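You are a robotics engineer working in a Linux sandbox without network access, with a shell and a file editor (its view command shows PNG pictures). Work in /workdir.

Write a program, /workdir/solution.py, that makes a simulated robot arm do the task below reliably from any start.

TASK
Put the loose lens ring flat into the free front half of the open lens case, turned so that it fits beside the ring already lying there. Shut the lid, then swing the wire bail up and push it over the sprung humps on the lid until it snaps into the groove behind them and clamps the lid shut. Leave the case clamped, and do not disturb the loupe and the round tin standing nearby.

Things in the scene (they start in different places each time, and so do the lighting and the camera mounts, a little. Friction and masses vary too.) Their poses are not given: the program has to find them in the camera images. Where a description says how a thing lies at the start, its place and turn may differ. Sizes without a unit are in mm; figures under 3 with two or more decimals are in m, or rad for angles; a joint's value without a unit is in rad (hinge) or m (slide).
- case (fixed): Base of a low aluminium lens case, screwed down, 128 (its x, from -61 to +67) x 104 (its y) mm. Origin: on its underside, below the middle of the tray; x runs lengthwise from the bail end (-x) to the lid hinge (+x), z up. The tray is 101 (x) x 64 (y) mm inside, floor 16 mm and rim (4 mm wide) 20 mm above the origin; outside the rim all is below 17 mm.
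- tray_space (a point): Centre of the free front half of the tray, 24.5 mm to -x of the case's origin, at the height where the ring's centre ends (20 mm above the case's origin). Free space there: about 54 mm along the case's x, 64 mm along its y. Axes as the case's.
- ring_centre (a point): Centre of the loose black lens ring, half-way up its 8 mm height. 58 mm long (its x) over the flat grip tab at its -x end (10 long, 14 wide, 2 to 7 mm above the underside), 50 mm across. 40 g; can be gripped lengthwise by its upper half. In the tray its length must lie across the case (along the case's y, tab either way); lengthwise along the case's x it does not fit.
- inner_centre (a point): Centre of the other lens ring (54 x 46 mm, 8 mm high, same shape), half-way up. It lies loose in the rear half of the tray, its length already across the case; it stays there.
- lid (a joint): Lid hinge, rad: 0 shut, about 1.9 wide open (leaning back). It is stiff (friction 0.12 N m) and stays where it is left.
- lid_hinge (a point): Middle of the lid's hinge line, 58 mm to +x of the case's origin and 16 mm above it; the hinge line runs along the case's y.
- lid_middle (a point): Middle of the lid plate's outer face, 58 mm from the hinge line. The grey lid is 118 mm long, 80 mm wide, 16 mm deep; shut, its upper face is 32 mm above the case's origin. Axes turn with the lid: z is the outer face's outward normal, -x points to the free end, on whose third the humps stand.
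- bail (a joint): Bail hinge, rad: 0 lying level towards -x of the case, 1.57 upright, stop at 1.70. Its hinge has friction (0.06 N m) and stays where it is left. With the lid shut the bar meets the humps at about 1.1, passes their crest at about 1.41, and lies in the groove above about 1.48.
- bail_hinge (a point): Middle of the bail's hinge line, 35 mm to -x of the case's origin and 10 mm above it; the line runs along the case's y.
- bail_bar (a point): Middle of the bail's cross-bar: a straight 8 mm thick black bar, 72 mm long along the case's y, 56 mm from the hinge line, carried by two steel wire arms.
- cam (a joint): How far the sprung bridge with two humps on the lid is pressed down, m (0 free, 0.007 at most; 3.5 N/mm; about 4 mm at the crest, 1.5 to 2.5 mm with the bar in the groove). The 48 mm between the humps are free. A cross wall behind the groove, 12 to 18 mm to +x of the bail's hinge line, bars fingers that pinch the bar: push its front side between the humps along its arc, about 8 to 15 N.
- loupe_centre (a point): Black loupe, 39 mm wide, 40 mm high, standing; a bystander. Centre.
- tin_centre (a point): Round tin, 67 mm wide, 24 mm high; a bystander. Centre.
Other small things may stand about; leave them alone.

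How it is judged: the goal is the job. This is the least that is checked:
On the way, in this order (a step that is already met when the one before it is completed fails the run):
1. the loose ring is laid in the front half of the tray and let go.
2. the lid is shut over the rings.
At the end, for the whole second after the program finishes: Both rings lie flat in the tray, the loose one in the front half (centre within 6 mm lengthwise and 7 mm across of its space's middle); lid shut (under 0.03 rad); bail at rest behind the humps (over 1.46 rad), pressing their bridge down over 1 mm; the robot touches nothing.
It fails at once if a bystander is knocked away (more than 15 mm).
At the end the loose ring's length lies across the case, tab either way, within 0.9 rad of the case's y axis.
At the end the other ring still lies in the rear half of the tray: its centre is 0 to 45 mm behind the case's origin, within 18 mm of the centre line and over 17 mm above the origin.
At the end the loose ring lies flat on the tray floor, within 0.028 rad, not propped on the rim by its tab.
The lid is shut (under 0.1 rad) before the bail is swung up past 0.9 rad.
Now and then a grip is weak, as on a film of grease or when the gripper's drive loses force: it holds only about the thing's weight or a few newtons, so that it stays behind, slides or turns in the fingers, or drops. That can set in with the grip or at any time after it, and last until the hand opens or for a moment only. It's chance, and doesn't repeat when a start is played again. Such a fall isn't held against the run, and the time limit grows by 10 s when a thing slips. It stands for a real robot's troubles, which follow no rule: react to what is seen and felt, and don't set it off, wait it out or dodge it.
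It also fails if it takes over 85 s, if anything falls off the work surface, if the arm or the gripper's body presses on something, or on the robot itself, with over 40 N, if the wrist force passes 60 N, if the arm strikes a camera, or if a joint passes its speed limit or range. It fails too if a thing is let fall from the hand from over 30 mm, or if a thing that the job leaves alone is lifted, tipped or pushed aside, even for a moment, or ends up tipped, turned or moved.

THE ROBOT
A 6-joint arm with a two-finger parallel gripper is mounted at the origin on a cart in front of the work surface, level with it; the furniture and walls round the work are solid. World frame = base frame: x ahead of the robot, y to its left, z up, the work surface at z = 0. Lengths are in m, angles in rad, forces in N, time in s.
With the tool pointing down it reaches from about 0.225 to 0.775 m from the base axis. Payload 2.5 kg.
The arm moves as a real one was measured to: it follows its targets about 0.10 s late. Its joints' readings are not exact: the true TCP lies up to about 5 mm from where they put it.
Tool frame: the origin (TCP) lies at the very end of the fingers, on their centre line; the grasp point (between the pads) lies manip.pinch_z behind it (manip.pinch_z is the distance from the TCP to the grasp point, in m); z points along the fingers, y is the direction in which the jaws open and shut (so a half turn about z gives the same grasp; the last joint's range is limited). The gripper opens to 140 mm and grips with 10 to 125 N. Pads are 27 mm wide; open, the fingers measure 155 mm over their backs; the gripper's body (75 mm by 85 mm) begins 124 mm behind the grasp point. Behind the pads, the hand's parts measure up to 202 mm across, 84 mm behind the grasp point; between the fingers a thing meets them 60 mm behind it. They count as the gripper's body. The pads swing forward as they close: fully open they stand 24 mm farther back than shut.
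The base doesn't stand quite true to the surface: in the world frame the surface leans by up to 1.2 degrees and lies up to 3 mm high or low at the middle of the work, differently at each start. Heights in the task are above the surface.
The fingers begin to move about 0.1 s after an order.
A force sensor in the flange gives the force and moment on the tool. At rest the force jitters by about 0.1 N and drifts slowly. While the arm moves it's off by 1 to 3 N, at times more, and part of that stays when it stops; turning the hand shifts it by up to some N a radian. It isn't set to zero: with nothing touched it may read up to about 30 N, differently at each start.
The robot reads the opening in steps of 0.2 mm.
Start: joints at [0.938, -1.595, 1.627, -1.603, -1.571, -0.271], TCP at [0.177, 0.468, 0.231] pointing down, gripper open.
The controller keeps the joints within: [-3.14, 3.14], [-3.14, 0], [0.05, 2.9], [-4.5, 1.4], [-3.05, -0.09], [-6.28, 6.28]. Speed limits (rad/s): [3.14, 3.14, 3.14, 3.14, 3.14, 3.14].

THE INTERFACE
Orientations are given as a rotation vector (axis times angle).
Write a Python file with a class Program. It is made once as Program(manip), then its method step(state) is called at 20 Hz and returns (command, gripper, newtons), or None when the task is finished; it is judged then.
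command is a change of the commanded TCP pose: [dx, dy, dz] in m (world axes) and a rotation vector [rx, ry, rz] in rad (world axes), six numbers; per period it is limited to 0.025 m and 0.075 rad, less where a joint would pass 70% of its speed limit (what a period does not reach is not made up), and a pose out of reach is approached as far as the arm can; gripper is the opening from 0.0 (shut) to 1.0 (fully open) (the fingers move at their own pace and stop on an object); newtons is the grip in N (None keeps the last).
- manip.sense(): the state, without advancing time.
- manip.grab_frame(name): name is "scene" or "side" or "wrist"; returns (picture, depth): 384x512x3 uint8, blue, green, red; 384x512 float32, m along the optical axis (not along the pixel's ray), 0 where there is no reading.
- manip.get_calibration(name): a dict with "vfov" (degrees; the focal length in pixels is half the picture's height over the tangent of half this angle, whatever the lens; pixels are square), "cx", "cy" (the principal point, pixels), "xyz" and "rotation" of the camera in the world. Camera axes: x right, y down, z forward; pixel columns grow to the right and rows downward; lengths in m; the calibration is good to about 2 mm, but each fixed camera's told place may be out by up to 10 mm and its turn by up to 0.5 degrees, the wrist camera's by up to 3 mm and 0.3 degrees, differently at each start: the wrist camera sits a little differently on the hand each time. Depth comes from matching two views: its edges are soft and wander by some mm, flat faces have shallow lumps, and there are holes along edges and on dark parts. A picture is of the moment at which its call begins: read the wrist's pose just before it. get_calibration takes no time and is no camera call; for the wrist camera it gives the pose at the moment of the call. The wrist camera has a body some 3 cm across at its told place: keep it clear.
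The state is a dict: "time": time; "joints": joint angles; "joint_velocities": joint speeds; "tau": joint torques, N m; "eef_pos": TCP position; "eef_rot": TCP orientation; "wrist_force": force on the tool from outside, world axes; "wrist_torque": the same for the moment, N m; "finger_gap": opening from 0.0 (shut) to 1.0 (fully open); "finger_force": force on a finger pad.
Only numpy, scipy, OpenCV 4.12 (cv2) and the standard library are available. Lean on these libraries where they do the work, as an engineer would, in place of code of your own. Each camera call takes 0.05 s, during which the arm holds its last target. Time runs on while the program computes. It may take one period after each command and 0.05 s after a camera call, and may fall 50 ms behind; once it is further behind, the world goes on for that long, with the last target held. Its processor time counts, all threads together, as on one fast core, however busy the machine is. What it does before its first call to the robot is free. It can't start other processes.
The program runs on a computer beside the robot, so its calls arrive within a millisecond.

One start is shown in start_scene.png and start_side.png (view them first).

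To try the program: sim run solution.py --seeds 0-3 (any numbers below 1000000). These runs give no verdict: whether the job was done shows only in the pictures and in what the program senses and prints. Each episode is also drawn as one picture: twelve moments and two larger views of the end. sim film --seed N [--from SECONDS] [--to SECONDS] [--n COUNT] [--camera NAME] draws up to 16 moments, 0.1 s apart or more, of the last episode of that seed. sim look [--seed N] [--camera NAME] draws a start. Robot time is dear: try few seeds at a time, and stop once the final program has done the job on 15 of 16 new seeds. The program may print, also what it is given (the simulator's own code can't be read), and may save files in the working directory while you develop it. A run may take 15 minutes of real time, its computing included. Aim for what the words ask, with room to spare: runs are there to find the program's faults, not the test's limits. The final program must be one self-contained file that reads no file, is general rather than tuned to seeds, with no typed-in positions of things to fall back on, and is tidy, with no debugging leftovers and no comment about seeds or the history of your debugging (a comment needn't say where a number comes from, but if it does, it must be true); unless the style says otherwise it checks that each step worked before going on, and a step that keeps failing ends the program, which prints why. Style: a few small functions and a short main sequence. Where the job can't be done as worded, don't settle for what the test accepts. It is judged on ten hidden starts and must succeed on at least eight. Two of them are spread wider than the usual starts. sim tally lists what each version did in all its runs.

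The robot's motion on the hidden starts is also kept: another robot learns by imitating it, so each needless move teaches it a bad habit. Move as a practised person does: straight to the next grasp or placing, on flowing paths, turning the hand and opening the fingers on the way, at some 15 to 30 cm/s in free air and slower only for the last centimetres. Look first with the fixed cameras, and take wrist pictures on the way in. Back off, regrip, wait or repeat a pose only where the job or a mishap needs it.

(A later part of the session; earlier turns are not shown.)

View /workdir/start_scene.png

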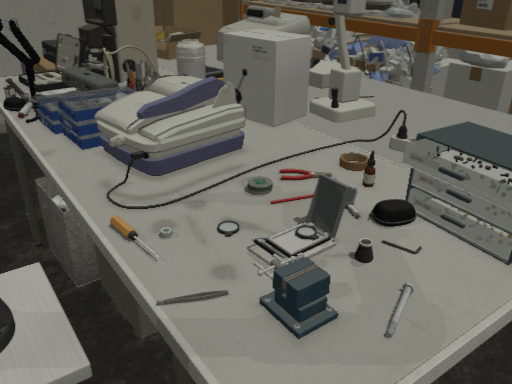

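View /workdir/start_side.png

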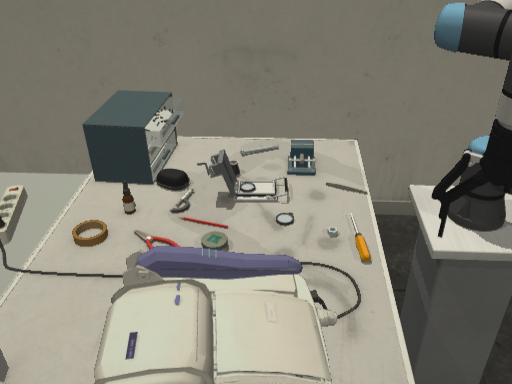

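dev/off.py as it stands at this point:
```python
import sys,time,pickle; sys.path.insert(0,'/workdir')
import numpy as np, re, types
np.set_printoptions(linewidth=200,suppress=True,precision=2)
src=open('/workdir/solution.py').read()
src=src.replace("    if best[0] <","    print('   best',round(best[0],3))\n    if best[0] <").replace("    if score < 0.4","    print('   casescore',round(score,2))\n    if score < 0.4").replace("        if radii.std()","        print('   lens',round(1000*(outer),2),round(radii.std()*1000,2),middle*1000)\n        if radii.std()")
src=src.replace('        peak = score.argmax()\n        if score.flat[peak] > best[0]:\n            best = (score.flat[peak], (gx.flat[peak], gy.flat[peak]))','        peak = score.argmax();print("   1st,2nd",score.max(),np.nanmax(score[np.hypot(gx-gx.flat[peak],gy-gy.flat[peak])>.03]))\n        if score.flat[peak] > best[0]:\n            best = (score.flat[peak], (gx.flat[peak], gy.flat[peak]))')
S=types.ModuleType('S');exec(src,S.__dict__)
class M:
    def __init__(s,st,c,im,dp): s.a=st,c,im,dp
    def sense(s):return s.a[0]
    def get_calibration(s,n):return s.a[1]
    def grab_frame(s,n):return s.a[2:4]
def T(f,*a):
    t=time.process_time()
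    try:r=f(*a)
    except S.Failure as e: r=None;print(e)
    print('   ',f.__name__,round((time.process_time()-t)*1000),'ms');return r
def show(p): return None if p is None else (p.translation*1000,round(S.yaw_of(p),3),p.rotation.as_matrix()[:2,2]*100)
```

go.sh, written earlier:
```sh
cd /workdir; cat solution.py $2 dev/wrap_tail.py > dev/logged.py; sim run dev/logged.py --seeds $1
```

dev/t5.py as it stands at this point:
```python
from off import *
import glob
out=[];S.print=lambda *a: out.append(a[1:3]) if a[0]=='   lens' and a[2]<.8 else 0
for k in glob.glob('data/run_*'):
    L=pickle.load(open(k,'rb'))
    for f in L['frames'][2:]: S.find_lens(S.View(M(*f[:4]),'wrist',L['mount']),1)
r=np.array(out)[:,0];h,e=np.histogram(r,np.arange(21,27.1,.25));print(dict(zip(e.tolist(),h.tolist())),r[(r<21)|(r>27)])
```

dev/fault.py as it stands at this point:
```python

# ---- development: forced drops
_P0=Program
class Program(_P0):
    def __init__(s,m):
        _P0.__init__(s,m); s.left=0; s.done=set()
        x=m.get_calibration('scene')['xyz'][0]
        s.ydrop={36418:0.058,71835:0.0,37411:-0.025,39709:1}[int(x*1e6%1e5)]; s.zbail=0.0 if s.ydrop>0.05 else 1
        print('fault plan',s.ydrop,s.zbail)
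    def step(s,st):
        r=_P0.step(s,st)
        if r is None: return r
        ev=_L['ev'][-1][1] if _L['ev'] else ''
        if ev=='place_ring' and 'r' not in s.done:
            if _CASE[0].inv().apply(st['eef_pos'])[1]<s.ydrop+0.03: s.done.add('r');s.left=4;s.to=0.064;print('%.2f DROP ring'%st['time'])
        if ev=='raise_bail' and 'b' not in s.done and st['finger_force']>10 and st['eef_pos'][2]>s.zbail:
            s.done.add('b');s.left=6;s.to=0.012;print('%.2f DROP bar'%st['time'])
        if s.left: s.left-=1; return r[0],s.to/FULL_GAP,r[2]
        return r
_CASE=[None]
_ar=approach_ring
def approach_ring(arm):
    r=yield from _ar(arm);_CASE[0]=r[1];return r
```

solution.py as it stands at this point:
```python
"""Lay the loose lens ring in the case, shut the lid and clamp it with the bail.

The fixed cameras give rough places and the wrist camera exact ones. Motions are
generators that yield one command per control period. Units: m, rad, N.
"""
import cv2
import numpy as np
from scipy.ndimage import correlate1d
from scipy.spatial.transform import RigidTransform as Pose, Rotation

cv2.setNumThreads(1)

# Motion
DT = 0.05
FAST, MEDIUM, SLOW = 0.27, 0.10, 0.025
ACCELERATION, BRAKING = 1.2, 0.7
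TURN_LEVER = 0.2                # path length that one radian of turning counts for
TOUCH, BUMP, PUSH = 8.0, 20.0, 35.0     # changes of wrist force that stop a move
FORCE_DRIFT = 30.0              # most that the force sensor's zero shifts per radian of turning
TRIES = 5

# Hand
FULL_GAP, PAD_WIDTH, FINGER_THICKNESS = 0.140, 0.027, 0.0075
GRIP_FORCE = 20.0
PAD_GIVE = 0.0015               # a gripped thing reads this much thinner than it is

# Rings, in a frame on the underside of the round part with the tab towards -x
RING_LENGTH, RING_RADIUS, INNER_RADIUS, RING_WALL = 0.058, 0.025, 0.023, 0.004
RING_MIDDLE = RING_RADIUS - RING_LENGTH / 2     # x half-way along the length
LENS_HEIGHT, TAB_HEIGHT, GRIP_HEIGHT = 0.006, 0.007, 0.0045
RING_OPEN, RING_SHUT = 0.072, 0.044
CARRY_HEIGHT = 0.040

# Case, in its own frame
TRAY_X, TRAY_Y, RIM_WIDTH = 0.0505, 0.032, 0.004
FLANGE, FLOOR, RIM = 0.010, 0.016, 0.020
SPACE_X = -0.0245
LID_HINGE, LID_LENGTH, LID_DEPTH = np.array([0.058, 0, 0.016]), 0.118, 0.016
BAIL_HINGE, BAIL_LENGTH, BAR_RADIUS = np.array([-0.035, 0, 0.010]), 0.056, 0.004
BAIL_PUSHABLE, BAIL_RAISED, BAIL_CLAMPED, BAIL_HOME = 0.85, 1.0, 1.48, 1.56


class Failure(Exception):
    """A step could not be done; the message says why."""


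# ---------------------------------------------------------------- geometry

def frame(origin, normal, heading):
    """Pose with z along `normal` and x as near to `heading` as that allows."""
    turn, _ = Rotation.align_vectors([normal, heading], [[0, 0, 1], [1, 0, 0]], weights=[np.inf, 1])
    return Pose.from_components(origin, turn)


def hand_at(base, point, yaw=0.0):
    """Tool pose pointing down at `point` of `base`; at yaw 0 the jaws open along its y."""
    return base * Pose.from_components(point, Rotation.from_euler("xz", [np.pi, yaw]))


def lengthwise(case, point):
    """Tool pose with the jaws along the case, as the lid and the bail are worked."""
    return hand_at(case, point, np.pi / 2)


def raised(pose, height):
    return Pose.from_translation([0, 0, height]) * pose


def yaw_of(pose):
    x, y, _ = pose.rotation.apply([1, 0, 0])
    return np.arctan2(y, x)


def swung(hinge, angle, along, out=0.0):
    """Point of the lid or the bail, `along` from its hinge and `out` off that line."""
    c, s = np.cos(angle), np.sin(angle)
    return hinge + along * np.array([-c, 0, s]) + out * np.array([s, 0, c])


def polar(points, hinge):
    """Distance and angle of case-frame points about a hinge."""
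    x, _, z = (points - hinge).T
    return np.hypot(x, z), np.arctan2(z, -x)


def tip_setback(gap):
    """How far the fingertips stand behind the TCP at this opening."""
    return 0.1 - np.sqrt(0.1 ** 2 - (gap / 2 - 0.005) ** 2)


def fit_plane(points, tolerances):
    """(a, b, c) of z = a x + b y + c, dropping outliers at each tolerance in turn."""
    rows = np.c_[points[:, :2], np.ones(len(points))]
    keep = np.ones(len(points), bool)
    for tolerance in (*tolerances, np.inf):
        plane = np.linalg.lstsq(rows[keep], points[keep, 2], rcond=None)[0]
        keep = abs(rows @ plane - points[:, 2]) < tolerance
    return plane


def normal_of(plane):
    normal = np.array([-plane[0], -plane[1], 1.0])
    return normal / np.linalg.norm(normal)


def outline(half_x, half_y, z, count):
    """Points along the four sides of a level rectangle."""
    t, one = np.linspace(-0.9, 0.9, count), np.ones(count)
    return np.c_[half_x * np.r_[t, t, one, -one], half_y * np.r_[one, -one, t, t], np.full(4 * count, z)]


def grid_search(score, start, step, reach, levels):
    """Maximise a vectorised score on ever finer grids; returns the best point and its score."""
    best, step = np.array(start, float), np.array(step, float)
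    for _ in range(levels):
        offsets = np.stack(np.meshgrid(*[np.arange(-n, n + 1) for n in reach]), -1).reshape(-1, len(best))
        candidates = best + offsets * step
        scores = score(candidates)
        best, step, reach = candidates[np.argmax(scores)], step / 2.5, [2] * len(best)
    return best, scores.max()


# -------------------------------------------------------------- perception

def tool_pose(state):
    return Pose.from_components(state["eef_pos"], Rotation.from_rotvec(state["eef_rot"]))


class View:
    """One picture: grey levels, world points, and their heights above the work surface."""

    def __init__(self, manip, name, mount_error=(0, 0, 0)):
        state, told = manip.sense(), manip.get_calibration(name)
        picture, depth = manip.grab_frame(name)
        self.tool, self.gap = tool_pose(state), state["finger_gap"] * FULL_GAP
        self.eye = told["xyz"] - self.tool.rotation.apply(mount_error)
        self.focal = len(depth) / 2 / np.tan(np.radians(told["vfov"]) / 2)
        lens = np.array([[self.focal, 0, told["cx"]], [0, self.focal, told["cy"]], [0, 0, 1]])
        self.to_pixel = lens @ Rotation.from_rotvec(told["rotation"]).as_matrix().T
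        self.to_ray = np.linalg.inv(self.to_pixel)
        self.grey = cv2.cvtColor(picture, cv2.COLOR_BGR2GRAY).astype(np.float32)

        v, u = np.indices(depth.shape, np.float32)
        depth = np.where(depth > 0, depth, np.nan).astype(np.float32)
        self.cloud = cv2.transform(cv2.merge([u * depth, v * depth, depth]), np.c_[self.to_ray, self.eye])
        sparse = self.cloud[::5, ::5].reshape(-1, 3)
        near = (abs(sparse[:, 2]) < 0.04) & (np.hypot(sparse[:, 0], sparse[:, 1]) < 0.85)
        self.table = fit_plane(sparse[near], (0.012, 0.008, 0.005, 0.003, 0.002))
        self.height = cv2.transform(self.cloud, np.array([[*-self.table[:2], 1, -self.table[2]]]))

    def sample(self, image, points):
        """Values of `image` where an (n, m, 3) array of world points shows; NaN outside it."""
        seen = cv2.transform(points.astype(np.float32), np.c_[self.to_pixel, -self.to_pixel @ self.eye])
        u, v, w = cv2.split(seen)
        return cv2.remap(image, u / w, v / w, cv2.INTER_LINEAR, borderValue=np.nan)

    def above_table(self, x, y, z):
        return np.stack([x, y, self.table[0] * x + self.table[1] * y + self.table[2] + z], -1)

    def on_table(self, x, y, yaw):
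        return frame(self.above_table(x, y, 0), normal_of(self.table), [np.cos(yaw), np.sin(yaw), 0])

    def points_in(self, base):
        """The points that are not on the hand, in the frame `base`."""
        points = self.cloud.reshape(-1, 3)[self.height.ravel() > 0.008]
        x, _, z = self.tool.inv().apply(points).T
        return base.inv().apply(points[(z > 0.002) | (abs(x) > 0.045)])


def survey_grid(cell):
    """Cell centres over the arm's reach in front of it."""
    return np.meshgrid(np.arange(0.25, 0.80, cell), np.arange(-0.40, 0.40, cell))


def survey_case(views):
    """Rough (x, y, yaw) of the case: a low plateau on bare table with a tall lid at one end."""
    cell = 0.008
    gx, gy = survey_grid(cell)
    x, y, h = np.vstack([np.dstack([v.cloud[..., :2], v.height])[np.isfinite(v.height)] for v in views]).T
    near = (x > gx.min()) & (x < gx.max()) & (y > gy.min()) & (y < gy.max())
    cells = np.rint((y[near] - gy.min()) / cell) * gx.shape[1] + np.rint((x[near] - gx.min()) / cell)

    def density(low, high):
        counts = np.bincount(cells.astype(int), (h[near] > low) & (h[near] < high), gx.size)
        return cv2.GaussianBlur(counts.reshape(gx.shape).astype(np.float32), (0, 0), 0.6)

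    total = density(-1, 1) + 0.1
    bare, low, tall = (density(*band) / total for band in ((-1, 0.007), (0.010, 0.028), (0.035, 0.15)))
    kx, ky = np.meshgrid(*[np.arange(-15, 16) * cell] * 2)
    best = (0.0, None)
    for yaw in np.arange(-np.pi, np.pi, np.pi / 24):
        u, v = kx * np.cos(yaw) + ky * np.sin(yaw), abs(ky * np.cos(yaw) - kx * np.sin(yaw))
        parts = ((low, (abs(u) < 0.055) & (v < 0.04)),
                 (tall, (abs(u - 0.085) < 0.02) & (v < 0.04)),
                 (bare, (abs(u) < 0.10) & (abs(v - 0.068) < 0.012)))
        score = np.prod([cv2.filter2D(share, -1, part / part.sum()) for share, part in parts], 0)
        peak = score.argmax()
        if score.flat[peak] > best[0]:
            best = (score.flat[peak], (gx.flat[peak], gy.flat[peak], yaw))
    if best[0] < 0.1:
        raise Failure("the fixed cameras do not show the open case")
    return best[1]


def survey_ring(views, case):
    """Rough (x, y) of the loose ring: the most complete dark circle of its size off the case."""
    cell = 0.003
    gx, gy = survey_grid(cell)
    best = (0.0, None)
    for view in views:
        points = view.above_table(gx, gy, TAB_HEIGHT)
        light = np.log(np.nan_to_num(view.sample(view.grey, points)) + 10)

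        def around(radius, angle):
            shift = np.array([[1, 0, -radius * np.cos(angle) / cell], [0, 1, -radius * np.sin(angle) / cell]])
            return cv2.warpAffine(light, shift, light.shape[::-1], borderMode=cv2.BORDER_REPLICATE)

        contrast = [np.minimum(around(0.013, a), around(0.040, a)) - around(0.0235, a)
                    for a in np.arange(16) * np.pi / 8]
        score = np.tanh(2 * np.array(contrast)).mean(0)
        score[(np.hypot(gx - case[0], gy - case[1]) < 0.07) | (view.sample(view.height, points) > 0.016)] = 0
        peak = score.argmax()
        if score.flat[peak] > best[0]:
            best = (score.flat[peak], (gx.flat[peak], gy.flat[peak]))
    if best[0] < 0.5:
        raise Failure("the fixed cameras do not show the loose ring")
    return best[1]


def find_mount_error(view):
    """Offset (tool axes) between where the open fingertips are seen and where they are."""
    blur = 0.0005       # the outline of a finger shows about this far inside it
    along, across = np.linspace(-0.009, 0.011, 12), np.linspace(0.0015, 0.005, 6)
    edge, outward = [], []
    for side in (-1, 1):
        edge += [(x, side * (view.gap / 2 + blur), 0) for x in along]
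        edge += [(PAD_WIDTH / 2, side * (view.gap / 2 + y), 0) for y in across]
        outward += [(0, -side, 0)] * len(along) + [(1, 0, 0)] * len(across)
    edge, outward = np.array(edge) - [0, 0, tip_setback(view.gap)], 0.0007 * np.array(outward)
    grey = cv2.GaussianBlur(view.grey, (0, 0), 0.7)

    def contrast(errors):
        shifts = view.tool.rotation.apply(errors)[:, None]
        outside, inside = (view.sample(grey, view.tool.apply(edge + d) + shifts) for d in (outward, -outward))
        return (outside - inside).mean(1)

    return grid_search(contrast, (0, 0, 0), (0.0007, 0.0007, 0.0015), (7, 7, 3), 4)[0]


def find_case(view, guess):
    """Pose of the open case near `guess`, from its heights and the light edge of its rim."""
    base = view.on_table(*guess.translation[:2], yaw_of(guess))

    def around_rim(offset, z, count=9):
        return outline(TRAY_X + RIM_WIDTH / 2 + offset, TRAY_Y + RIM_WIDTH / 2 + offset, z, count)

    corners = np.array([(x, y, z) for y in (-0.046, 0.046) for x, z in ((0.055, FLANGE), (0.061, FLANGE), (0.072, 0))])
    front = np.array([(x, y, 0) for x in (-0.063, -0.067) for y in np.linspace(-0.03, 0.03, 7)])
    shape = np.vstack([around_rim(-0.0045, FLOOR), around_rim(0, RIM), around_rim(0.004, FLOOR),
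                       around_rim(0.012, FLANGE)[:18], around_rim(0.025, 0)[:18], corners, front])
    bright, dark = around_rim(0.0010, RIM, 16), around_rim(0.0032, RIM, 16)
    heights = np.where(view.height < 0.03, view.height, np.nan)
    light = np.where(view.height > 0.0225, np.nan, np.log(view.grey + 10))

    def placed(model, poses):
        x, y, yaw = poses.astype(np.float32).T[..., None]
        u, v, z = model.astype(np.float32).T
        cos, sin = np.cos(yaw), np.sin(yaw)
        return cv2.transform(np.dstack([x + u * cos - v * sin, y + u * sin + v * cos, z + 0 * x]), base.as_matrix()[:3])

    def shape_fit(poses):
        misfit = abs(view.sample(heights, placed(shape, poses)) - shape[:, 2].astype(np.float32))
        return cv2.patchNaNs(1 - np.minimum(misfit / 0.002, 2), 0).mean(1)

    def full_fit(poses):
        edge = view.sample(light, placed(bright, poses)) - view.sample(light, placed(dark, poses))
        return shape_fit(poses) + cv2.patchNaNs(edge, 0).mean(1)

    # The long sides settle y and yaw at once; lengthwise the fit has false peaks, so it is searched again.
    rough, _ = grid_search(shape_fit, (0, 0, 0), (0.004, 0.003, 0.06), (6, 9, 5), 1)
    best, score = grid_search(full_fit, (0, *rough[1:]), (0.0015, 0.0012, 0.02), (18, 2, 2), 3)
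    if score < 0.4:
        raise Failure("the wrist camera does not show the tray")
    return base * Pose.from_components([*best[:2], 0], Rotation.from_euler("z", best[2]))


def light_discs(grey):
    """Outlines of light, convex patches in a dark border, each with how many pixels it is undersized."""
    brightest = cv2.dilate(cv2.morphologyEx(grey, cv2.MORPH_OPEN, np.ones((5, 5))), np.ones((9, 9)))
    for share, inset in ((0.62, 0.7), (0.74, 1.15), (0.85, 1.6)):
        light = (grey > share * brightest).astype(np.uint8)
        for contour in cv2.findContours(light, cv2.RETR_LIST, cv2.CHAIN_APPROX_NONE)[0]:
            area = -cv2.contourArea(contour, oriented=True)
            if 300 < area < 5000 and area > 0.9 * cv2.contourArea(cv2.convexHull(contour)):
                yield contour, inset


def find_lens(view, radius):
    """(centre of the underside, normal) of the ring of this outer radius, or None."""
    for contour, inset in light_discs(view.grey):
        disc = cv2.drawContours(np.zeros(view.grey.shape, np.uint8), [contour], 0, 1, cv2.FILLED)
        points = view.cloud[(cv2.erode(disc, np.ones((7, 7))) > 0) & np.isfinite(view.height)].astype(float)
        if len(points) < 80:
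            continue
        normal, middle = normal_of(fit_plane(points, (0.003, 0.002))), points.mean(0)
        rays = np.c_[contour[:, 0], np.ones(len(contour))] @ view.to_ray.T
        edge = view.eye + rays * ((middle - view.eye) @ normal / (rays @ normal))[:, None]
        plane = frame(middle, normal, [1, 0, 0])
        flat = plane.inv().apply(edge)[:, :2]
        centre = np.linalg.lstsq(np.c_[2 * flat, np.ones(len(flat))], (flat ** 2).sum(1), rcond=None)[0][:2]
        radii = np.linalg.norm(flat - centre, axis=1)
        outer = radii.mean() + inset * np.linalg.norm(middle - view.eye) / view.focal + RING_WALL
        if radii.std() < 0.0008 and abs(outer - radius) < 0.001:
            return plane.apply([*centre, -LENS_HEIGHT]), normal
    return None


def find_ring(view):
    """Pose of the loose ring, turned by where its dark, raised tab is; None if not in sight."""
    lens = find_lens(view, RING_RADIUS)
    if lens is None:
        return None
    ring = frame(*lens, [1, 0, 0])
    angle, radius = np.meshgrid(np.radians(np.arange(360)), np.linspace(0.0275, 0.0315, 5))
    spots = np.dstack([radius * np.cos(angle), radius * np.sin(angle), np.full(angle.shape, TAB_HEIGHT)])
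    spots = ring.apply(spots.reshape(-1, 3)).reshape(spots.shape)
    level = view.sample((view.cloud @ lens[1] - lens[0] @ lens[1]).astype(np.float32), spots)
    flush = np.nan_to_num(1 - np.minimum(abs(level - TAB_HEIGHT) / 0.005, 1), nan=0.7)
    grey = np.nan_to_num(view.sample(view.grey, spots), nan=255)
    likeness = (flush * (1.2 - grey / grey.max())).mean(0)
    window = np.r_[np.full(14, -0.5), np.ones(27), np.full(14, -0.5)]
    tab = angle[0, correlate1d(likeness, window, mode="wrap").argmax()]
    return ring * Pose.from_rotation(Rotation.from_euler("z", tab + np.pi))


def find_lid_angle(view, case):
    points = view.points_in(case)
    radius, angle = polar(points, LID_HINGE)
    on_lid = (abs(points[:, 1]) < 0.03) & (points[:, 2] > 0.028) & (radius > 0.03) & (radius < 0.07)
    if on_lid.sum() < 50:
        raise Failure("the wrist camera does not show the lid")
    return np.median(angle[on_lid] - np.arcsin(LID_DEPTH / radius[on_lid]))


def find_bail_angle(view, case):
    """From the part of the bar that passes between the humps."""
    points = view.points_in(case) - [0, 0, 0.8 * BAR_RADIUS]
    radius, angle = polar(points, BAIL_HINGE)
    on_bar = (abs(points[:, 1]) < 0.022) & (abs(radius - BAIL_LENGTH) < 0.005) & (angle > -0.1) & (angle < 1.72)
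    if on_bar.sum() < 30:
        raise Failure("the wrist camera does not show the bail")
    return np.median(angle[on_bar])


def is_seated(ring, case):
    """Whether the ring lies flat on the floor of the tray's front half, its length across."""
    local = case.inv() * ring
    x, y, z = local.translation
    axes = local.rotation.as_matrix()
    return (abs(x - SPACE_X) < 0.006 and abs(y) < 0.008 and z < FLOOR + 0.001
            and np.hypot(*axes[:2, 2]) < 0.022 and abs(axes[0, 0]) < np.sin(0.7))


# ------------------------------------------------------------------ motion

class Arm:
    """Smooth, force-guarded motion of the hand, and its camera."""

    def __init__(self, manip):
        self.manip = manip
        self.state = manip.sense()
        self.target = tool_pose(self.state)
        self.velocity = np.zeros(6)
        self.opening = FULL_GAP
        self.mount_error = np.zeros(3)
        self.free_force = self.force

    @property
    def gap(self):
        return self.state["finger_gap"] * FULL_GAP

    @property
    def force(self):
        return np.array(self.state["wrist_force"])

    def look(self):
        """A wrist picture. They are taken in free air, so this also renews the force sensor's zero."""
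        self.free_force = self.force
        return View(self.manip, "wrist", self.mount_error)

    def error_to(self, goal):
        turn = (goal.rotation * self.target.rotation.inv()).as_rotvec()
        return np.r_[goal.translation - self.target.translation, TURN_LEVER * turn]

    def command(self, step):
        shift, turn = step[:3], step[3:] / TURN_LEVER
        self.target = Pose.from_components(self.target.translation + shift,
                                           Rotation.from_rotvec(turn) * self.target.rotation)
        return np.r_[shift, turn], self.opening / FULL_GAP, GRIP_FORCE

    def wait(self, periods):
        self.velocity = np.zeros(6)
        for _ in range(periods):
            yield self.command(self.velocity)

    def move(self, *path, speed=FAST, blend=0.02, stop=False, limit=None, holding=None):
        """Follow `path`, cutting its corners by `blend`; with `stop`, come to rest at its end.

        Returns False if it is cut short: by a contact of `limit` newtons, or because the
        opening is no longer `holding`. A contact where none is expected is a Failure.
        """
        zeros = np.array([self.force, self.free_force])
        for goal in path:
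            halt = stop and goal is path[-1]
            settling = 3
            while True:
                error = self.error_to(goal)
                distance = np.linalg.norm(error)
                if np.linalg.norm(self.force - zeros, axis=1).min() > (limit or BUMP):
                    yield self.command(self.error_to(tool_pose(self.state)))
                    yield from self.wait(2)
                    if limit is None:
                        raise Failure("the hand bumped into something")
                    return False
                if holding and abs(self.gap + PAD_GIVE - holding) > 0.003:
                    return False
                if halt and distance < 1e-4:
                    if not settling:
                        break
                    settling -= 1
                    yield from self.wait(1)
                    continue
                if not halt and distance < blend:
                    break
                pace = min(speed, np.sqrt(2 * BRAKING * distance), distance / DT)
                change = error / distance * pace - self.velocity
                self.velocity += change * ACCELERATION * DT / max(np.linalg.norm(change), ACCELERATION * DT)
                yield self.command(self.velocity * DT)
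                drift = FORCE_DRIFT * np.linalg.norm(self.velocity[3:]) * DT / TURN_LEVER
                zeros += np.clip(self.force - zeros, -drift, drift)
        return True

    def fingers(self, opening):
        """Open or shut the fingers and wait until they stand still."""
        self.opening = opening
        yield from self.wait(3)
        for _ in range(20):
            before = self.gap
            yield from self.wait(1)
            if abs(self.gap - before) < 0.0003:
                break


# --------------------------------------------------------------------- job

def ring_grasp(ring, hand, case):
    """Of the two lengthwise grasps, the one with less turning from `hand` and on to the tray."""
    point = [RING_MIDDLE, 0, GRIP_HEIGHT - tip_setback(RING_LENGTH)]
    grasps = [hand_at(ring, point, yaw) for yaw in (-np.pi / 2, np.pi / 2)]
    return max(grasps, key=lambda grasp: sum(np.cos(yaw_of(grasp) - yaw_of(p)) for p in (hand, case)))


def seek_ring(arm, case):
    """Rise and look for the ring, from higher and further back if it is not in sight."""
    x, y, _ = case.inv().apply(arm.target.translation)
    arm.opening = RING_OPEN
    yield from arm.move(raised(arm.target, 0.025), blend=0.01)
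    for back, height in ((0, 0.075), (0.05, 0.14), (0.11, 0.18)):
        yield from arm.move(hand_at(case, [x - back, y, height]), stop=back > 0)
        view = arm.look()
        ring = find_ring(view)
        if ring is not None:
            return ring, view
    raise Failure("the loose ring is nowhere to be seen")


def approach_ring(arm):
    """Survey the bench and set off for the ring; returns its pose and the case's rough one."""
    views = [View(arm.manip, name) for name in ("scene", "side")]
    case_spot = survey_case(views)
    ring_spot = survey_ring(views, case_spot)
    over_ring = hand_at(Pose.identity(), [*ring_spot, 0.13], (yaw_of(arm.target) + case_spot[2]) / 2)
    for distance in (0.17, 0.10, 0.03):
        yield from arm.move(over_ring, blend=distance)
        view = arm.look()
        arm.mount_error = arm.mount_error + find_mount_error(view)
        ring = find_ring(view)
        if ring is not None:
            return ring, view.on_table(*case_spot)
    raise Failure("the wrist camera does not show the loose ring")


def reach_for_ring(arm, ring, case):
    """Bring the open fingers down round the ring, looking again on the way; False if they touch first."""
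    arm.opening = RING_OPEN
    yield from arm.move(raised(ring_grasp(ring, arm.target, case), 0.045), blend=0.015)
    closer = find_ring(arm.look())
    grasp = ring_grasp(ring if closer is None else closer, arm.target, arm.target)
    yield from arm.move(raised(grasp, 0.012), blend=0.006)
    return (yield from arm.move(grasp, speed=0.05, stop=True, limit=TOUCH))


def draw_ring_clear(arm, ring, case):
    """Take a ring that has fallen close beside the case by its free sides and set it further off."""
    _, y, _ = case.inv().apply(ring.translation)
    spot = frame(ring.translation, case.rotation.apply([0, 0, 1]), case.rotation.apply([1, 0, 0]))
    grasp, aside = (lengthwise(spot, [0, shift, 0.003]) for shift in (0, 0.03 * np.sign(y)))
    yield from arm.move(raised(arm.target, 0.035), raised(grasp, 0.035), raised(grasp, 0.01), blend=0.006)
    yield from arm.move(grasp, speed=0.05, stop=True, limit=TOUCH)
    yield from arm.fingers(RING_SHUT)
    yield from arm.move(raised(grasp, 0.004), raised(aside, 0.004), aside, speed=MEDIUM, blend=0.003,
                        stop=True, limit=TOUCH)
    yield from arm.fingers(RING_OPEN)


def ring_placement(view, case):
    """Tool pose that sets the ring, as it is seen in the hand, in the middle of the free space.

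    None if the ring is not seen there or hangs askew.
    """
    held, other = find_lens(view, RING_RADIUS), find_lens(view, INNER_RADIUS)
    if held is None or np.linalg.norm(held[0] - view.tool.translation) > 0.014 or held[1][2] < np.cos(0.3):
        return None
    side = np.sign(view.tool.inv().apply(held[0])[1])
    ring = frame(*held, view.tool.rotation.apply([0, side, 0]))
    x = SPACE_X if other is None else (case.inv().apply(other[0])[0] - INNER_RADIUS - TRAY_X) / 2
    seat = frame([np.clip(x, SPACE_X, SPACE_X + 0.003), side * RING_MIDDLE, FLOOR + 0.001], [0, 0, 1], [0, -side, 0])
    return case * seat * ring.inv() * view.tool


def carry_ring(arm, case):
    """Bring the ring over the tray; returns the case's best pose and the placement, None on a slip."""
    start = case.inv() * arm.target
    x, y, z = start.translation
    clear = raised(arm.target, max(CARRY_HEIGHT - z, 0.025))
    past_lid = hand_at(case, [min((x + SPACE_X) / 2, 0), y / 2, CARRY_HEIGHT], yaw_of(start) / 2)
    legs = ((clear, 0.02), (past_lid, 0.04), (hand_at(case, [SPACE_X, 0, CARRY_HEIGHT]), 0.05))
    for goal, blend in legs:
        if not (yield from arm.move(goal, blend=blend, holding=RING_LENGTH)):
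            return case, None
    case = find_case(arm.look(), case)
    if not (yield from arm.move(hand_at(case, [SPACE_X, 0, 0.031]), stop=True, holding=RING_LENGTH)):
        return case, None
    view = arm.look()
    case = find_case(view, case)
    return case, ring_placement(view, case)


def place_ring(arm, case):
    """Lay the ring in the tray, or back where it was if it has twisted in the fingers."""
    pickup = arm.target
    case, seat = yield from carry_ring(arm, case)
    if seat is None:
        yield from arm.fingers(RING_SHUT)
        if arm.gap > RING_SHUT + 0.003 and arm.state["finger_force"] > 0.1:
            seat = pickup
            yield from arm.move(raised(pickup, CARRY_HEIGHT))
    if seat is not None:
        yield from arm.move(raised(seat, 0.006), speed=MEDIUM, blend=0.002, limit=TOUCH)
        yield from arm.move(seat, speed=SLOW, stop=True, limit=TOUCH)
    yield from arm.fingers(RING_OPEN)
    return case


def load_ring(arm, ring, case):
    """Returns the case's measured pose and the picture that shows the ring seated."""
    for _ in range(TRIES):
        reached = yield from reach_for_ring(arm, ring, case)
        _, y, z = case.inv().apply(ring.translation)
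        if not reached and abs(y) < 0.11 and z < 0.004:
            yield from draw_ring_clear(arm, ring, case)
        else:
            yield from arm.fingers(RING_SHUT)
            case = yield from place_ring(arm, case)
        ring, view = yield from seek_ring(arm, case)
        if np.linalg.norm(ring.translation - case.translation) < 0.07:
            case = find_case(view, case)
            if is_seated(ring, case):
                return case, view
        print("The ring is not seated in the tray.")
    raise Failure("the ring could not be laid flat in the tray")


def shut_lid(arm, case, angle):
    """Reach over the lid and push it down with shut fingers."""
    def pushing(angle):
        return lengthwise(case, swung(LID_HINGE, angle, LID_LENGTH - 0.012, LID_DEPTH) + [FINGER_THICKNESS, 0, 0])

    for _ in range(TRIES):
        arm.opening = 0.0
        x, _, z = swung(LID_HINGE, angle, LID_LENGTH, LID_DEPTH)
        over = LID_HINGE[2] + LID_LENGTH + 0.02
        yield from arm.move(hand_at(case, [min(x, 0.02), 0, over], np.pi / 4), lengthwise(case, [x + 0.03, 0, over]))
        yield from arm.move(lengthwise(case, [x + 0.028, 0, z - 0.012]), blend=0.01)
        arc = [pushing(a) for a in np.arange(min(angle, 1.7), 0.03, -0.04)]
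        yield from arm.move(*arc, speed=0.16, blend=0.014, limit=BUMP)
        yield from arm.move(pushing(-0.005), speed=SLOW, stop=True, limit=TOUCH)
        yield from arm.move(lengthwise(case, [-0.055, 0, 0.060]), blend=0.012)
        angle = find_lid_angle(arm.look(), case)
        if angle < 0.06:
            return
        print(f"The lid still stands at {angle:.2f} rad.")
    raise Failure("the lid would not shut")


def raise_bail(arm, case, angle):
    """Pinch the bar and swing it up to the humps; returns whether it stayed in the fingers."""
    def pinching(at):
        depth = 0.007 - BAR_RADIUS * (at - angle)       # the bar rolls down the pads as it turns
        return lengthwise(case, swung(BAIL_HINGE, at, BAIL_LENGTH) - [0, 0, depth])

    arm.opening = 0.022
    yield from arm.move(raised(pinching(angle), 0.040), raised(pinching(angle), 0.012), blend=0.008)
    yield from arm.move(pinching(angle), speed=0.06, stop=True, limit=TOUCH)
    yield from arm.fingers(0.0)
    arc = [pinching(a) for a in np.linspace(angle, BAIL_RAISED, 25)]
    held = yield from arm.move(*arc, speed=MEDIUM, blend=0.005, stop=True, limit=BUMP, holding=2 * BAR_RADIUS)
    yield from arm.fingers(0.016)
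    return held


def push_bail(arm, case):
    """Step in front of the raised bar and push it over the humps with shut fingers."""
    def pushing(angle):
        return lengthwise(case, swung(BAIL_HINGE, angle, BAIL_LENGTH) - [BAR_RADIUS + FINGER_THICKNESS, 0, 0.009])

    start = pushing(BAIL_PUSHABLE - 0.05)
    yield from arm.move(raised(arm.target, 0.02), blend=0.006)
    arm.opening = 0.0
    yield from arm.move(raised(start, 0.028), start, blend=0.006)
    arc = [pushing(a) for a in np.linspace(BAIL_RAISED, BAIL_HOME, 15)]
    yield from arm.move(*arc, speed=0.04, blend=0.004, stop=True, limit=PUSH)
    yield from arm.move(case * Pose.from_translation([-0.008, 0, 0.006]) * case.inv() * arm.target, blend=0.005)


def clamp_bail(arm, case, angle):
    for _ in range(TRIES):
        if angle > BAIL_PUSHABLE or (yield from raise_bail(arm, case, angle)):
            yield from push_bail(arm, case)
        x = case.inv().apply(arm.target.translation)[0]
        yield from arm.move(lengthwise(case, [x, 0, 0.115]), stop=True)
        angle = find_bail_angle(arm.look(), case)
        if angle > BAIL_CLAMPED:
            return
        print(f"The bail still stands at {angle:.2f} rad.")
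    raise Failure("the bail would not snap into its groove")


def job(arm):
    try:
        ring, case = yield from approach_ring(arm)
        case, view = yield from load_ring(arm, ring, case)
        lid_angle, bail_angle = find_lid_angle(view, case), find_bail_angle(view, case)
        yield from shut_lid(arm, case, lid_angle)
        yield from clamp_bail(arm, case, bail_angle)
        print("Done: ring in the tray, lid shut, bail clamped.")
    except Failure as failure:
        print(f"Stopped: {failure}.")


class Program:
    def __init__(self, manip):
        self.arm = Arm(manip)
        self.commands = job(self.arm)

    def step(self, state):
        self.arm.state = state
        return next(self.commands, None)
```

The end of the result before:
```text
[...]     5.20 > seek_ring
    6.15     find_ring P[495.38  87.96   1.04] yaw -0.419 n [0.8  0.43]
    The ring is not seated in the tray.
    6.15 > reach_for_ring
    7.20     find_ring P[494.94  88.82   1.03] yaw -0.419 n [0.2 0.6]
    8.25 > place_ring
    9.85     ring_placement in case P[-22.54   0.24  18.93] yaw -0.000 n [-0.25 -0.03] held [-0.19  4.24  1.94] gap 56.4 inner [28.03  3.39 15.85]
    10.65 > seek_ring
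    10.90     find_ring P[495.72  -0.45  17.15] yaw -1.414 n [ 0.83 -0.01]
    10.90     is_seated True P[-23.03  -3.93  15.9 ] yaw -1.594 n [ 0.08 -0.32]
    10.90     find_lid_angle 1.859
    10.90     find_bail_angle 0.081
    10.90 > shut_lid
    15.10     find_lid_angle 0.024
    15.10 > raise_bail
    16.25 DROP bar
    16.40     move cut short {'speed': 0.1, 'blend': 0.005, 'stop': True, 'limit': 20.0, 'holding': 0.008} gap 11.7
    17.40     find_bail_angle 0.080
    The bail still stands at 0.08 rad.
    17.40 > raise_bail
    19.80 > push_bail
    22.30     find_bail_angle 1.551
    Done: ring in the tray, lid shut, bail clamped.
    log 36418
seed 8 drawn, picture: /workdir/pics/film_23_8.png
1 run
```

```bash
cd /workdir; python3 - <<'E'
s=open('solution.py').read()
def rep(a,b):
    global s
    assert a in s,a
    s=s.replace(a,b)
rep('''    x, y, _ = case.inv().apply(arm.target.translation)
    arm.opening = RING_OPEN
    yield from arm.move(raised(arm.target, 0.025), blend=0.01)
    for back, height in ((0, 0.075), (0.05, 0.14), (0.11, 0.18)):
        yield from arm.move(hand_at(case, [x - back, y, height]), stop=back > 0)
''','''    hand = case.inv() * arm.target
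    x, y, _ = hand.translation
    yield from arm.move(raised(arm.target, 0.025), blend=0.01)
    for back, height in ((0, 0.075), (0.05, 0.15), (0.11, 0.18)):
        yield from arm.move(hand_at(case, [x, y, height], yaw_of(hand)) * Pose.from_translation([-back, 0, 0]))
''')
rep('''    yield from arm.move(case * Pose.from_translation([-0.008, 0, 0.006]) * case.inv() * arm.target, blend=0.005)''','''    yield from arm.move(lengthwise(case, case.inv().apply(arm.target.translation) + [-0.008, 0, 0.006]), blend=0.005)''')
rep('''def clamp_bail(arm, case, angle):
''','''def clamp_bail(arm, case, angle):
    """Raise the bail, push it home, then rise clear and see that it is in the groove."""
''')
open('solution.py','w').write(s)
E
cat dev/fault.py > dev/fault2.py; cat >> dev/fault2.py <<'E'
_rr=reach_for_ring;_n2=[0]
def reach_for_ring(*a):
    r=yield from _rr(*a);_n2[0]+=1;return r and _n2[0]!=2
E
sed -i 's/0.0 if s.ydrop>0.05 else 1/1/' dev/fault2.py
bash dev/go.sh 8-8 dev/fault2.py | grep -v "find_case\|survey"
cat > dev/t6.py <<'E'
from off import *
import glob
exec(src.replace("    if on_bar.sum()","    print('bar',on_bar.sum(),end=' ')\n    if on_bar.sum()").replace("    if on_lid.sum()","    print('lid',on_lid.sum(),end=' ')\n    if on_lid.sum()"),S.__dict__)
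for k in glob.glob('data/run_*'):
    L=pickle.load(open(k,'rb'));C=S.Pose.from_matrix(L['case']);t=[t for t,n in L['ev'] if n=='shut_lid'][0]
    V=[S.View(M(*f[:4]),'wrist',L['mount']) for f in L['frames'] if f[0]['time']>=t-.01]
    for v in (V[0],V[-1]): S.find_bail_angle(v,C)
    for v in V[:2]: S.find_lid_angle(v,C)
    S.find_case(V[0],C)
E
python3 dev/t6.py
```

```bash
cd /workdir; sed -n '/^# -* motion/,$p' solution.py; awk 'length>120' solution.py; wc -l solution.py
```

```text
seed 8: ran (24.1 s)
  peaks (forces smoothed over 0.04 s; joint_speed as a share of its limit): {'wrist_N': 15.83, 'joint_speed': 0.42}
  printed:
    fault plan 0.058 1
    1.40     find_mount_error [-1.33 -1.23 -1.28]
    1.40     find_ring P[483.68 123.04   2.52] yaw 0.297 n [1.2 0.1]
    1.40 > reach_for_ring
    2.55     find_ring P[485.16 123.92   0.93] yaw 0.332 n [0.54 0.71]
    3.55 > place_ring
    4.35 DROP ring
    4.50     move cut short {'blend': 0.05, 'holding': 0.058} gap 63.4
    5.15 > seek_ring
    5.30     find_ring P[496.1   88.79   1.  ] yaw -0.454 n [0.27 0.57]
    The ring is not seated in the tray.
    5.30 > reach_for_ring
    5.60     find_ring P[495.96  89.24   0.85] yaw -0.436 n [0.3  0.61]
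    6.40     move cut short {'speed': 0.05, 'stop': True, 'limit': 8.0} gap 72.1
    6.40 > draw_ring_clear
    9.15 > seek_ring
    9.50     find_ring P[487.76 122.86   0.94] yaw -0.314 n [ 0.57 -0.22]
    The ring is not seated in the tray.
    9.50 > reach_for_ring
    10.05     find_ring P[487.91 123.25   0.99] yaw -0.297 n [0.84 0.02]
    11.05 > place_ring
    12.70     ring_placement in case P[-22.47   0.27  18.96] yaw -0.000 n [0.1  0.55] held [-0.21  4.28  1.93] gap 56.4 inner [28.14  3.45 15.88]
    13.50 > seek_ring
    13.75     find_ring P[495.83  -0.66  17.14] yaw -1.396 n [0.37 0.5 ]
    13.75     is_seated True P[-22.94  -4.01  15.89] yaw -1.575 n [-0.3   0.25]
    13.75     find_lid_angle 1.859
    13.75     find_bail_angle 0.083
    13.75 > shut_lid
    17.95     find_lid_angle 0.024
    17.95 > raise_bail
    20.25 > push_bail
    22.75     find_bail_angle 1.550
    Done: ring in the tray, lid shut, bail clamped.
    log 36418
seed 8 drawn, picture: /workdir/pics/film_24_8.png
1 run
bar 475 bar 311 lid 3982 lid 4415    casescore 1.32
bar 553 bar 349 lid 3266 lid 4505    casescore 1.52
bar 525 bar 434 lid 2794 lid 4507    casescore 1.42
bar 562 bar 318 lid 4062 lid 4407    casescore 1.31
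bar 581 bar 380 lid 2882 lid 4556    casescore 1.49
bar 495 bar 370 lid 4067 lid 4571    casescore 1.39
bar 415 bar 382 lid 3246 lid 4580    casescore 1.51
bar 499 bar 369 lid 4409 lid 4550    casescore 1.35
bar 528 bar 408 lid 4212 lid 4554    casescore 1.18
```

```text
# ------------------------------------------------------------------ motion

class Arm:
    """Smooth, force-guarded motion of the hand, and its camera."""

    def __init__(self, manip):
        self.manip = manip
        self.state = manip.sense()
        self.target = tool_pose(self.state)
        self.velocity = np.zeros(6)
        self.opening = FULL_GAP
        self.mount_error = np.zeros(3)
        self.free_force = self.force

    @property
    def gap(self):
        return self.state["finger_gap"] * FULL_GAP

    @property
    def force(self):
        return np.array(self.state["wrist_force"])

    def look(self):
        """A wrist picture. They are taken in free air, so this also renews the force sensor's zero."""
        self.free_force = self.force
        return View(self.manip, "wrist", self.mount_error)

    def error_to(self, goal):
        turn = (goal.rotation * self.target.rotation.inv()).as_rotvec()
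        return np.r_[goal.translation - self.target.translation, TURN_LEVER * turn]

    def command(self, step):
        shift, turn = step[:3], step[3:] / TURN_LEVER
        self.target = Pose.from_components(self.target.translation + shift,
                                           Rotation.from_rotvec(turn) * self.target.rotation)
        return np.r_[shift, turn], self.opening / FULL_GAP, GRIP_FORCE

    def wait(self, periods):
        self.velocity = np.zeros(6)
        for _ in range(periods):
            yield self.command(self.velocity)

    def move(self, *path, speed=FAST, blend=0.02, stop=False, limit=None, holding=None):
        """Follow `path`, cutting its corners by `blend`; with `stop`, come to rest at its end.

        Returns False if it is cut short: by a contact of `limit` newtons, or because the
        opening is no longer `holding`. A contact where none is expected is a Failure.
        """
        zeros = np.array([self.force, self.free_force])
        for goal in path:
            halt = stop and goal is path[-1]
            settling = 3
            while True:
                error = self.error_to(goal)
                distance = np.linalg.norm(error)
                if np.linalg.norm(self.force - zeros, axis=1).min() > (limit or BUMP):
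                    yield self.command(self.error_to(tool_pose(self.state)))
                    yield from self.wait(2)
                    if limit is None:
                        raise Failure("the hand bumped into something")
                    return False
                if holding and abs(self.gap + PAD_GIVE - holding) > 0.003:
                    return False
                if halt and distance < 1e-4:
                    if not settling:
                        break
                    settling -= 1
                    yield from self.wait(1)
                    continue
                if not halt and distance < blend:
                    break
                pace = min(speed, np.sqrt(2 * BRAKING * distance), distance / DT)
                change = error / distance * pace - self.velocity
                self.velocity += change * ACCELERATION * DT / max(np.linalg.norm(change), ACCELERATION * DT)
                yield self.command(self.velocity * DT)
                drift = FORCE_DRIFT * np.linalg.norm(self.velocity[3:]) * DT / TURN_LEVER
                zeros += np.clip(self.force - zeros, -drift, drift)
        return True

    def fingers(self, opening):
        """Open or shut the fingers and wait until they stand still."""
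        self.opening = opening
        yield from self.wait(3)
        for _ in range(20):
            before = self.gap
            yield from self.wait(1)
            if abs(self.gap - before) < 0.0003:
                break


# --------------------------------------------------------------------- job

def ring_grasp(ring, hand, case):
    """Of the two lengthwise grasps, the one with less turning from `hand` and on to the tray."""
    point = [RING_MIDDLE, 0, GRIP_HEIGHT - tip_setback(RING_LENGTH)]
    grasps = [hand_at(ring, point, yaw) for yaw in (-np.pi / 2, np.pi / 2)]
    return max(grasps, key=lambda grasp: sum(np.cos(yaw_of(grasp) - yaw_of(p)) for p in (hand, case)))


def seek_ring(arm, case):
    """Rise and look for the ring, from higher and further back if it is not in sight."""
    hand = case.inv() * arm.target
    x, y, _ = hand.translation
    yield from arm.move(raised(arm.target, 0.025), blend=0.01)
    for back, height in ((0, 0.075), (0.05, 0.15), (0.11, 0.18)):
        yield from arm.move(hand_at(case, [x, y, height], yaw_of(hand)) * Pose.from_translation([-back, 0, 0]))
        view = arm.look()
        ring = find_ring(view)
        if ring is not None:
            return ring, view
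    raise Failure("the loose ring is nowhere to be seen")


def approach_ring(arm):
    """Survey the bench and set off for the ring; returns its pose and the case's rough one."""
    views = [View(arm.manip, name) for name in ("scene", "side")]
    case_spot = survey_case(views)
    ring_spot = survey_ring(views, case_spot)
    over_ring = hand_at(Pose.identity(), [*ring_spot, 0.13], (yaw_of(arm.target) + case_spot[2]) / 2)
    for distance in (0.17, 0.10, 0.03):
        yield from arm.move(over_ring, blend=distance)
        view = arm.look()
        arm.mount_error = arm.mount_error + find_mount_error(view)
        ring = find_ring(view)
        if ring is not None:
            return ring, view.on_table(*case_spot)
    raise Failure("the wrist camera does not show the loose ring")


def reach_for_ring(arm, ring, case):
    """Bring the open fingers down round the ring, looking again on the way; False if they touch first."""
    arm.opening = RING_OPEN
    yield from arm.move(raised(ring_grasp(ring, arm.target, case), 0.045), blend=0.015)
    closer = find_ring(arm.look())
    grasp = ring_grasp(ring if closer is None else closer, arm.target, arm.target)
    yield from arm.move(raised(grasp, 0.012), blend=0.006)
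    return (yield from arm.move(grasp, speed=0.05, stop=True, limit=TOUCH))


def draw_ring_clear(arm, ring, case):
    """Take a ring that has fallen close beside the case by its free sides and set it further off."""
    _, y, _ = case.inv().apply(ring.translation)
    spot = frame(ring.translation, case.rotation.apply([0, 0, 1]), case.rotation.apply([1, 0, 0]))
    grasp, aside = (lengthwise(spot, [0, shift, 0.003]) for shift in (0, 0.03 * np.sign(y)))
    yield from arm.move(raised(arm.target, 0.035), raised(grasp, 0.035), raised(grasp, 0.01), blend=0.006)
    yield from arm.move(grasp, speed=0.05, stop=True, limit=TOUCH)
    yield from arm.fingers(RING_SHUT)
    yield from arm.move(raised(grasp, 0.004), raised(aside, 0.004), aside, speed=MEDIUM, blend=0.003,
                        stop=True, limit=TOUCH)
    yield from arm.fingers(RING_OPEN)


def ring_placement(view, case):
    """Tool pose that sets the ring, as it is seen in the hand, in the middle of the free space.

    None if the ring is not seen there or hangs askew.
    """
    held, other = find_lens(view, RING_RADIUS), find_lens(view, INNER_RADIUS)
    if held is None or np.linalg.norm(held[0] - view.tool.translation) > 0.014 or held[1][2] < np.cos(0.3):
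        return None
    side = np.sign(view.tool.inv().apply(held[0])[1])
    ring = frame(*held, view.tool.rotation.apply([0, side, 0]))
    x = SPACE_X if other is None else (case.inv().apply(other[0])[0] - INNER_RADIUS - TRAY_X) / 2
    seat = frame([np.clip(x, SPACE_X, SPACE_X + 0.003), side * RING_MIDDLE, FLOOR + 0.001], [0, 0, 1], [0, -side, 0])
    return case * seat * ring.inv() * view.tool


def carry_ring(arm, case):
    """Bring the ring over the tray; returns the case's best pose and the placement, None on a slip."""
    start = case.inv() * arm.target
    x, y, z = start.translation
    clear = raised(arm.target, max(CARRY_HEIGHT - z, 0.025))
    past_lid = hand_at(case, [min((x + SPACE_X) / 2, 0), y / 2, CARRY_HEIGHT], yaw_of(start) / 2)
    legs = ((clear, 0.02), (past_lid, 0.04), (hand_at(case, [SPACE_X, 0, CARRY_HEIGHT]), 0.05))
    for goal, blend in legs:
        if not (yield from arm.move(goal, blend=blend, holding=RING_LENGTH)):
            return case, None
    case = find_case(arm.look(), case)
    if not (yield from arm.move(hand_at(case, [SPACE_X, 0, 0.031]), stop=True, holding=RING_LENGTH)):
        return case, None
    view = arm.look()
    case = find_case(view, case)
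    return case, ring_placement(view, case)


def place_ring(arm, case):
    """Lay the ring in the tray, or back where it was if it has twisted in the fingers."""
    pickup = arm.target
    case, seat = yield from carry_ring(arm, case)
    if seat is None:
        yield from arm.fingers(RING_SHUT)
        if arm.gap > RING_SHUT + 0.003 and arm.state["finger_force"] > 0.1:
            seat = pickup
            yield from arm.move(raised(pickup, CARRY_HEIGHT))
    if seat is not None:
        yield from arm.move(raised(seat, 0.006), speed=MEDIUM, blend=0.002, limit=TOUCH)
        yield from arm.move(seat, speed=SLOW, stop=True, limit=TOUCH)
    yield from arm.fingers(RING_OPEN)
    return case


def load_ring(arm, ring, case):
    """Returns the case's measured pose and the picture that shows the ring seated."""
    for _ in range(TRIES):
        reached = yield from reach_for_ring(arm, ring, case)
        _, y, z = case.inv().apply(ring.translation)
        if not reached and abs(y) < 0.11 and z < 0.004:
            yield from draw_ring_clear(arm, ring, case)
        else:
            yield from arm.fingers(RING_SHUT)
            case = yield from place_ring(arm, case)
        ring, view = yield from seek_ring(arm, case)
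        if np.linalg.norm(ring.translation - case.translation) < 0.07:
            case = find_case(view, case)
            if is_seated(ring, case):
                return case, view
        print("The ring is not seated in the tray.")
    raise Failure("the ring could not be laid flat in the tray")


def shut_lid(arm, case, angle):
    """Reach over the lid and push it down with shut fingers."""
    def pushing(angle):
        return lengthwise(case, swung(LID_HINGE, angle, LID_LENGTH - 0.012, LID_DEPTH) + [FINGER_THICKNESS, 0, 0])

    for _ in range(TRIES):
        arm.opening = 0.0
        x, _, z = swung(LID_HINGE, angle, LID_LENGTH, LID_DEPTH)
        over = LID_HINGE[2] + LID_LENGTH + 0.02
        yield from arm.move(hand_at(case, [min(x, 0.02), 0, over], np.pi / 4), lengthwise(case, [x + 0.03, 0, over]))
        yield from arm.move(lengthwise(case, [x + 0.028, 0, z - 0.012]), blend=0.01)
        arc = [pushing(a) for a in np.arange(min(angle, 1.7), 0.03, -0.04)]
        yield from arm.move(*arc, speed=0.16, blend=0.014, limit=BUMP)
        yield from arm.move(pushing(-0.005), speed=SLOW, stop=True, limit=TOUCH)
        yield from arm.move(lengthwise(case, [-0.055, 0, 0.060]), blend=0.012)
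        angle = find_lid_angle(arm.look(), case)
        if angle < 0.06:
            return
        print(f"The lid still stands at {angle:.2f} rad.")
    raise Failure("the lid would not shut")


def raise_bail(arm, case, angle):
    """Pinch the bar and swing it up to the humps; returns whether it stayed in the fingers."""
    def pinching(at):
        depth = 0.007 - BAR_RADIUS * (at - angle)       # the bar rolls down the pads as it turns
        return lengthwise(case, swung(BAIL_HINGE, at, BAIL_LENGTH) - [0, 0, depth])

    arm.opening = 0.022
    yield from arm.move(raised(pinching(angle), 0.040), raised(pinching(angle), 0.012), blend=0.008)
    yield from arm.move(pinching(angle), speed=0.06, stop=True, limit=TOUCH)
    yield from arm.fingers(0.0)
    arc = [pinching(a) for a in np.linspace(angle, BAIL_RAISED, 25)]
    held = yield from arm.move(*arc, speed=MEDIUM, blend=0.005, stop=True, limit=BUMP, holding=2 * BAR_RADIUS)
    yield from arm.fingers(0.016)
    return held


def push_bail(arm, case):
    """Step in front of the raised bar and push it over the humps with shut fingers."""
    def pushing(angle):
        return lengthwise(case, swung(BAIL_HINGE, angle, BAIL_LENGTH) - [BAR_RADIUS + FINGER_THICKNESS, 0, 0.009])

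    start = pushing(BAIL_PUSHABLE - 0.05)
    yield from arm.move(raised(arm.target, 0.02), blend=0.006)
    arm.opening = 0.0
    yield from arm.move(raised(start, 0.028), start, blend=0.006)
    arc = [pushing(a) for a in np.linspace(BAIL_RAISED, BAIL_HOME, 15)]
    yield from arm.move(*arc, speed=0.04, blend=0.004, stop=True, limit=PUSH)
    yield from arm.move(lengthwise(case, case.inv().apply(arm.target.translation) + [-0.008, 0, 0.006]), blend=0.005)


def clamp_bail(arm, case, angle):
    """Raise the bail, push it home, then rise clear and see that it is in the groove."""
    for _ in range(TRIES):
        if angle > BAIL_PUSHABLE or (yield from raise_bail(arm, case, angle)):
            yield from push_bail(arm, case)
        x = case.inv().apply(arm.target.translation)[0]
        yield from arm.move(lengthwise(case, [x, 0, 0.115]), stop=True)
        angle = find_bail_angle(arm.look(), case)
        if angle > BAIL_CLAMPED:
            return
        print(f"The bail still stands at {angle:.2f} rad.")
    raise Failure("the bail would not snap into its groove")


def job(arm):
    try:
        ring, case = yield from approach_ring(arm)
        case, view = yield from load_ring(arm, ring, case)
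        lid_angle, bail_angle = find_lid_angle(view, case), find_bail_angle(view, case)
        yield from shut_lid(arm, case, lid_angle)
        yield from clamp_bail(arm, case, bail_angle)
        print("Done: ring in the tray, lid shut, bail clamped.")
    except Failure as failure:
        print(f"Stopped: {failure}.")


class Program:
    def __init__(self, manip):
        self.arm = Arm(manip)
        self.commands = job(self.arm)

    def step(self, state):
        self.arm.state = state
        return next(self.commands, None)
669 solution.py
```

```bash
cd /workdir; python3 - <<'E'
s=open('solution.py').read()
def rep(a,b):
    global s
    assert a in s,a
    s=s.replace(a,b)
a=s.index("    def move(self");b=s.index("    def fingers(")
s=s[:a]+'''    def steps(self, path, speed, blend, stop):
        """Steps of the target along `path`, within the limits on speed and acceleration."""
        for goal in path:
            near = 1e-4 if stop and goal is path[-1] else blend
            while (distance := np.linalg.norm(error := self.error_to(goal))) > near:
                pace = min(speed, np.sqrt(2 * BRAKING * distance), distance / DT)
                change = error / distance * pace - self.velocity
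                self.velocity += change * ACCELERATION * DT / max(np.linalg.norm(change), ACCELERATION * DT)
                yield self.velocity * DT
        if stop:
            self.velocity = np.zeros(6)
            yield from np.zeros((3, 6))     # the arm trails its target

    def move(self, *path, speed=FAST, blend=0.02, stop=False, limit=None, holding=None):
        """Follow `path`, cutting its corners by `blend`; with `stop`, come to rest at its end.

        Returns False if it is cut short: by a contact of `limit` newtons, or because a thing of
        width `holding` is no longer between the pads. A contact where none is expected is a Failure.
        """
        zeros = np.array([self.force, self.free_force])
        for step in self.steps(path, speed, blend, stop):
            yield self.command(step)
            drift = FORCE_DRIFT * np.linalg.norm(step[3:]) / TURN_LEVER
            zeros += np.clip(self.force - zeros, -drift, drift)
            if np.linalg.norm(self.force - zeros, axis=1).min() > (limit or BUMP):
                yield self.command(self.error_to(tool_pose(self.state)))
                yield from self.wait(2)
                if limit is None:
                    raise Failure("the hand bumped into something")
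                return False
            if holding and abs(self.gap + PAD_GIVE - holding) > 0.003:
                return False
        return True

'''+s[b:]
rep("RING_OPEN, RING_SHUT = 0.072","RING_OPEN, RING_SHUT = 0.069")
open('solution.py','w').write(s)
E
sim run solution.py --seeds 100-103
```

```text
seed 100: ran (17.07 s, 0.07 s of it while the program computed)
  peaks (forces smoothed over 0.04 s; joint_speed as a share of its limit): {'wrist_N': 16.21, 'joint_speed': 0.36}
  printed:
    Done: ring in the tray, lid shut, bail clamped.
seed 101: ran (18.97 s, 0.07 s of it while the program computed)
  peaks (forces smoothed over 0.04 s; joint_speed as a share of its limit): {'wrist_N': 15.68, 'joint_speed': 0.35}
  printed:
    The ring is not seated in the tray.
    Done: ring in the tray, lid shut, bail clamped.
seed 102: ran (16.97 s, 0.07 s of it while the program computed)
  peaks (forces smoothed over 0.04 s; joint_speed as a share of its limit): {'wrist_N': 15.28, 'joint_speed': 0.36}
  printed:
    Done: ring in the tray, lid shut, bail clamped.
seed 103: ran (17.16 s, 0.06 s of it while the program computed)
  peaks (forces smoothed over 0.04 s; joint_speed as a share of its limit): {'wrist_N': 16.31, 'joint_speed': 0.4}
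  printed:
    Done: ring in the tray, lid shut, bail clamped.
seed 100 drawn, picture: /workdir/pics/film_28_100.png
seed 101 drawn, picture: /workdir/pics/film_28_101.png
seed 102 drawn, picture: /workdir/pics/film_28_102.png
seed 103 drawn, picture: /workdir/pics/film_28_103.png
4 run
```

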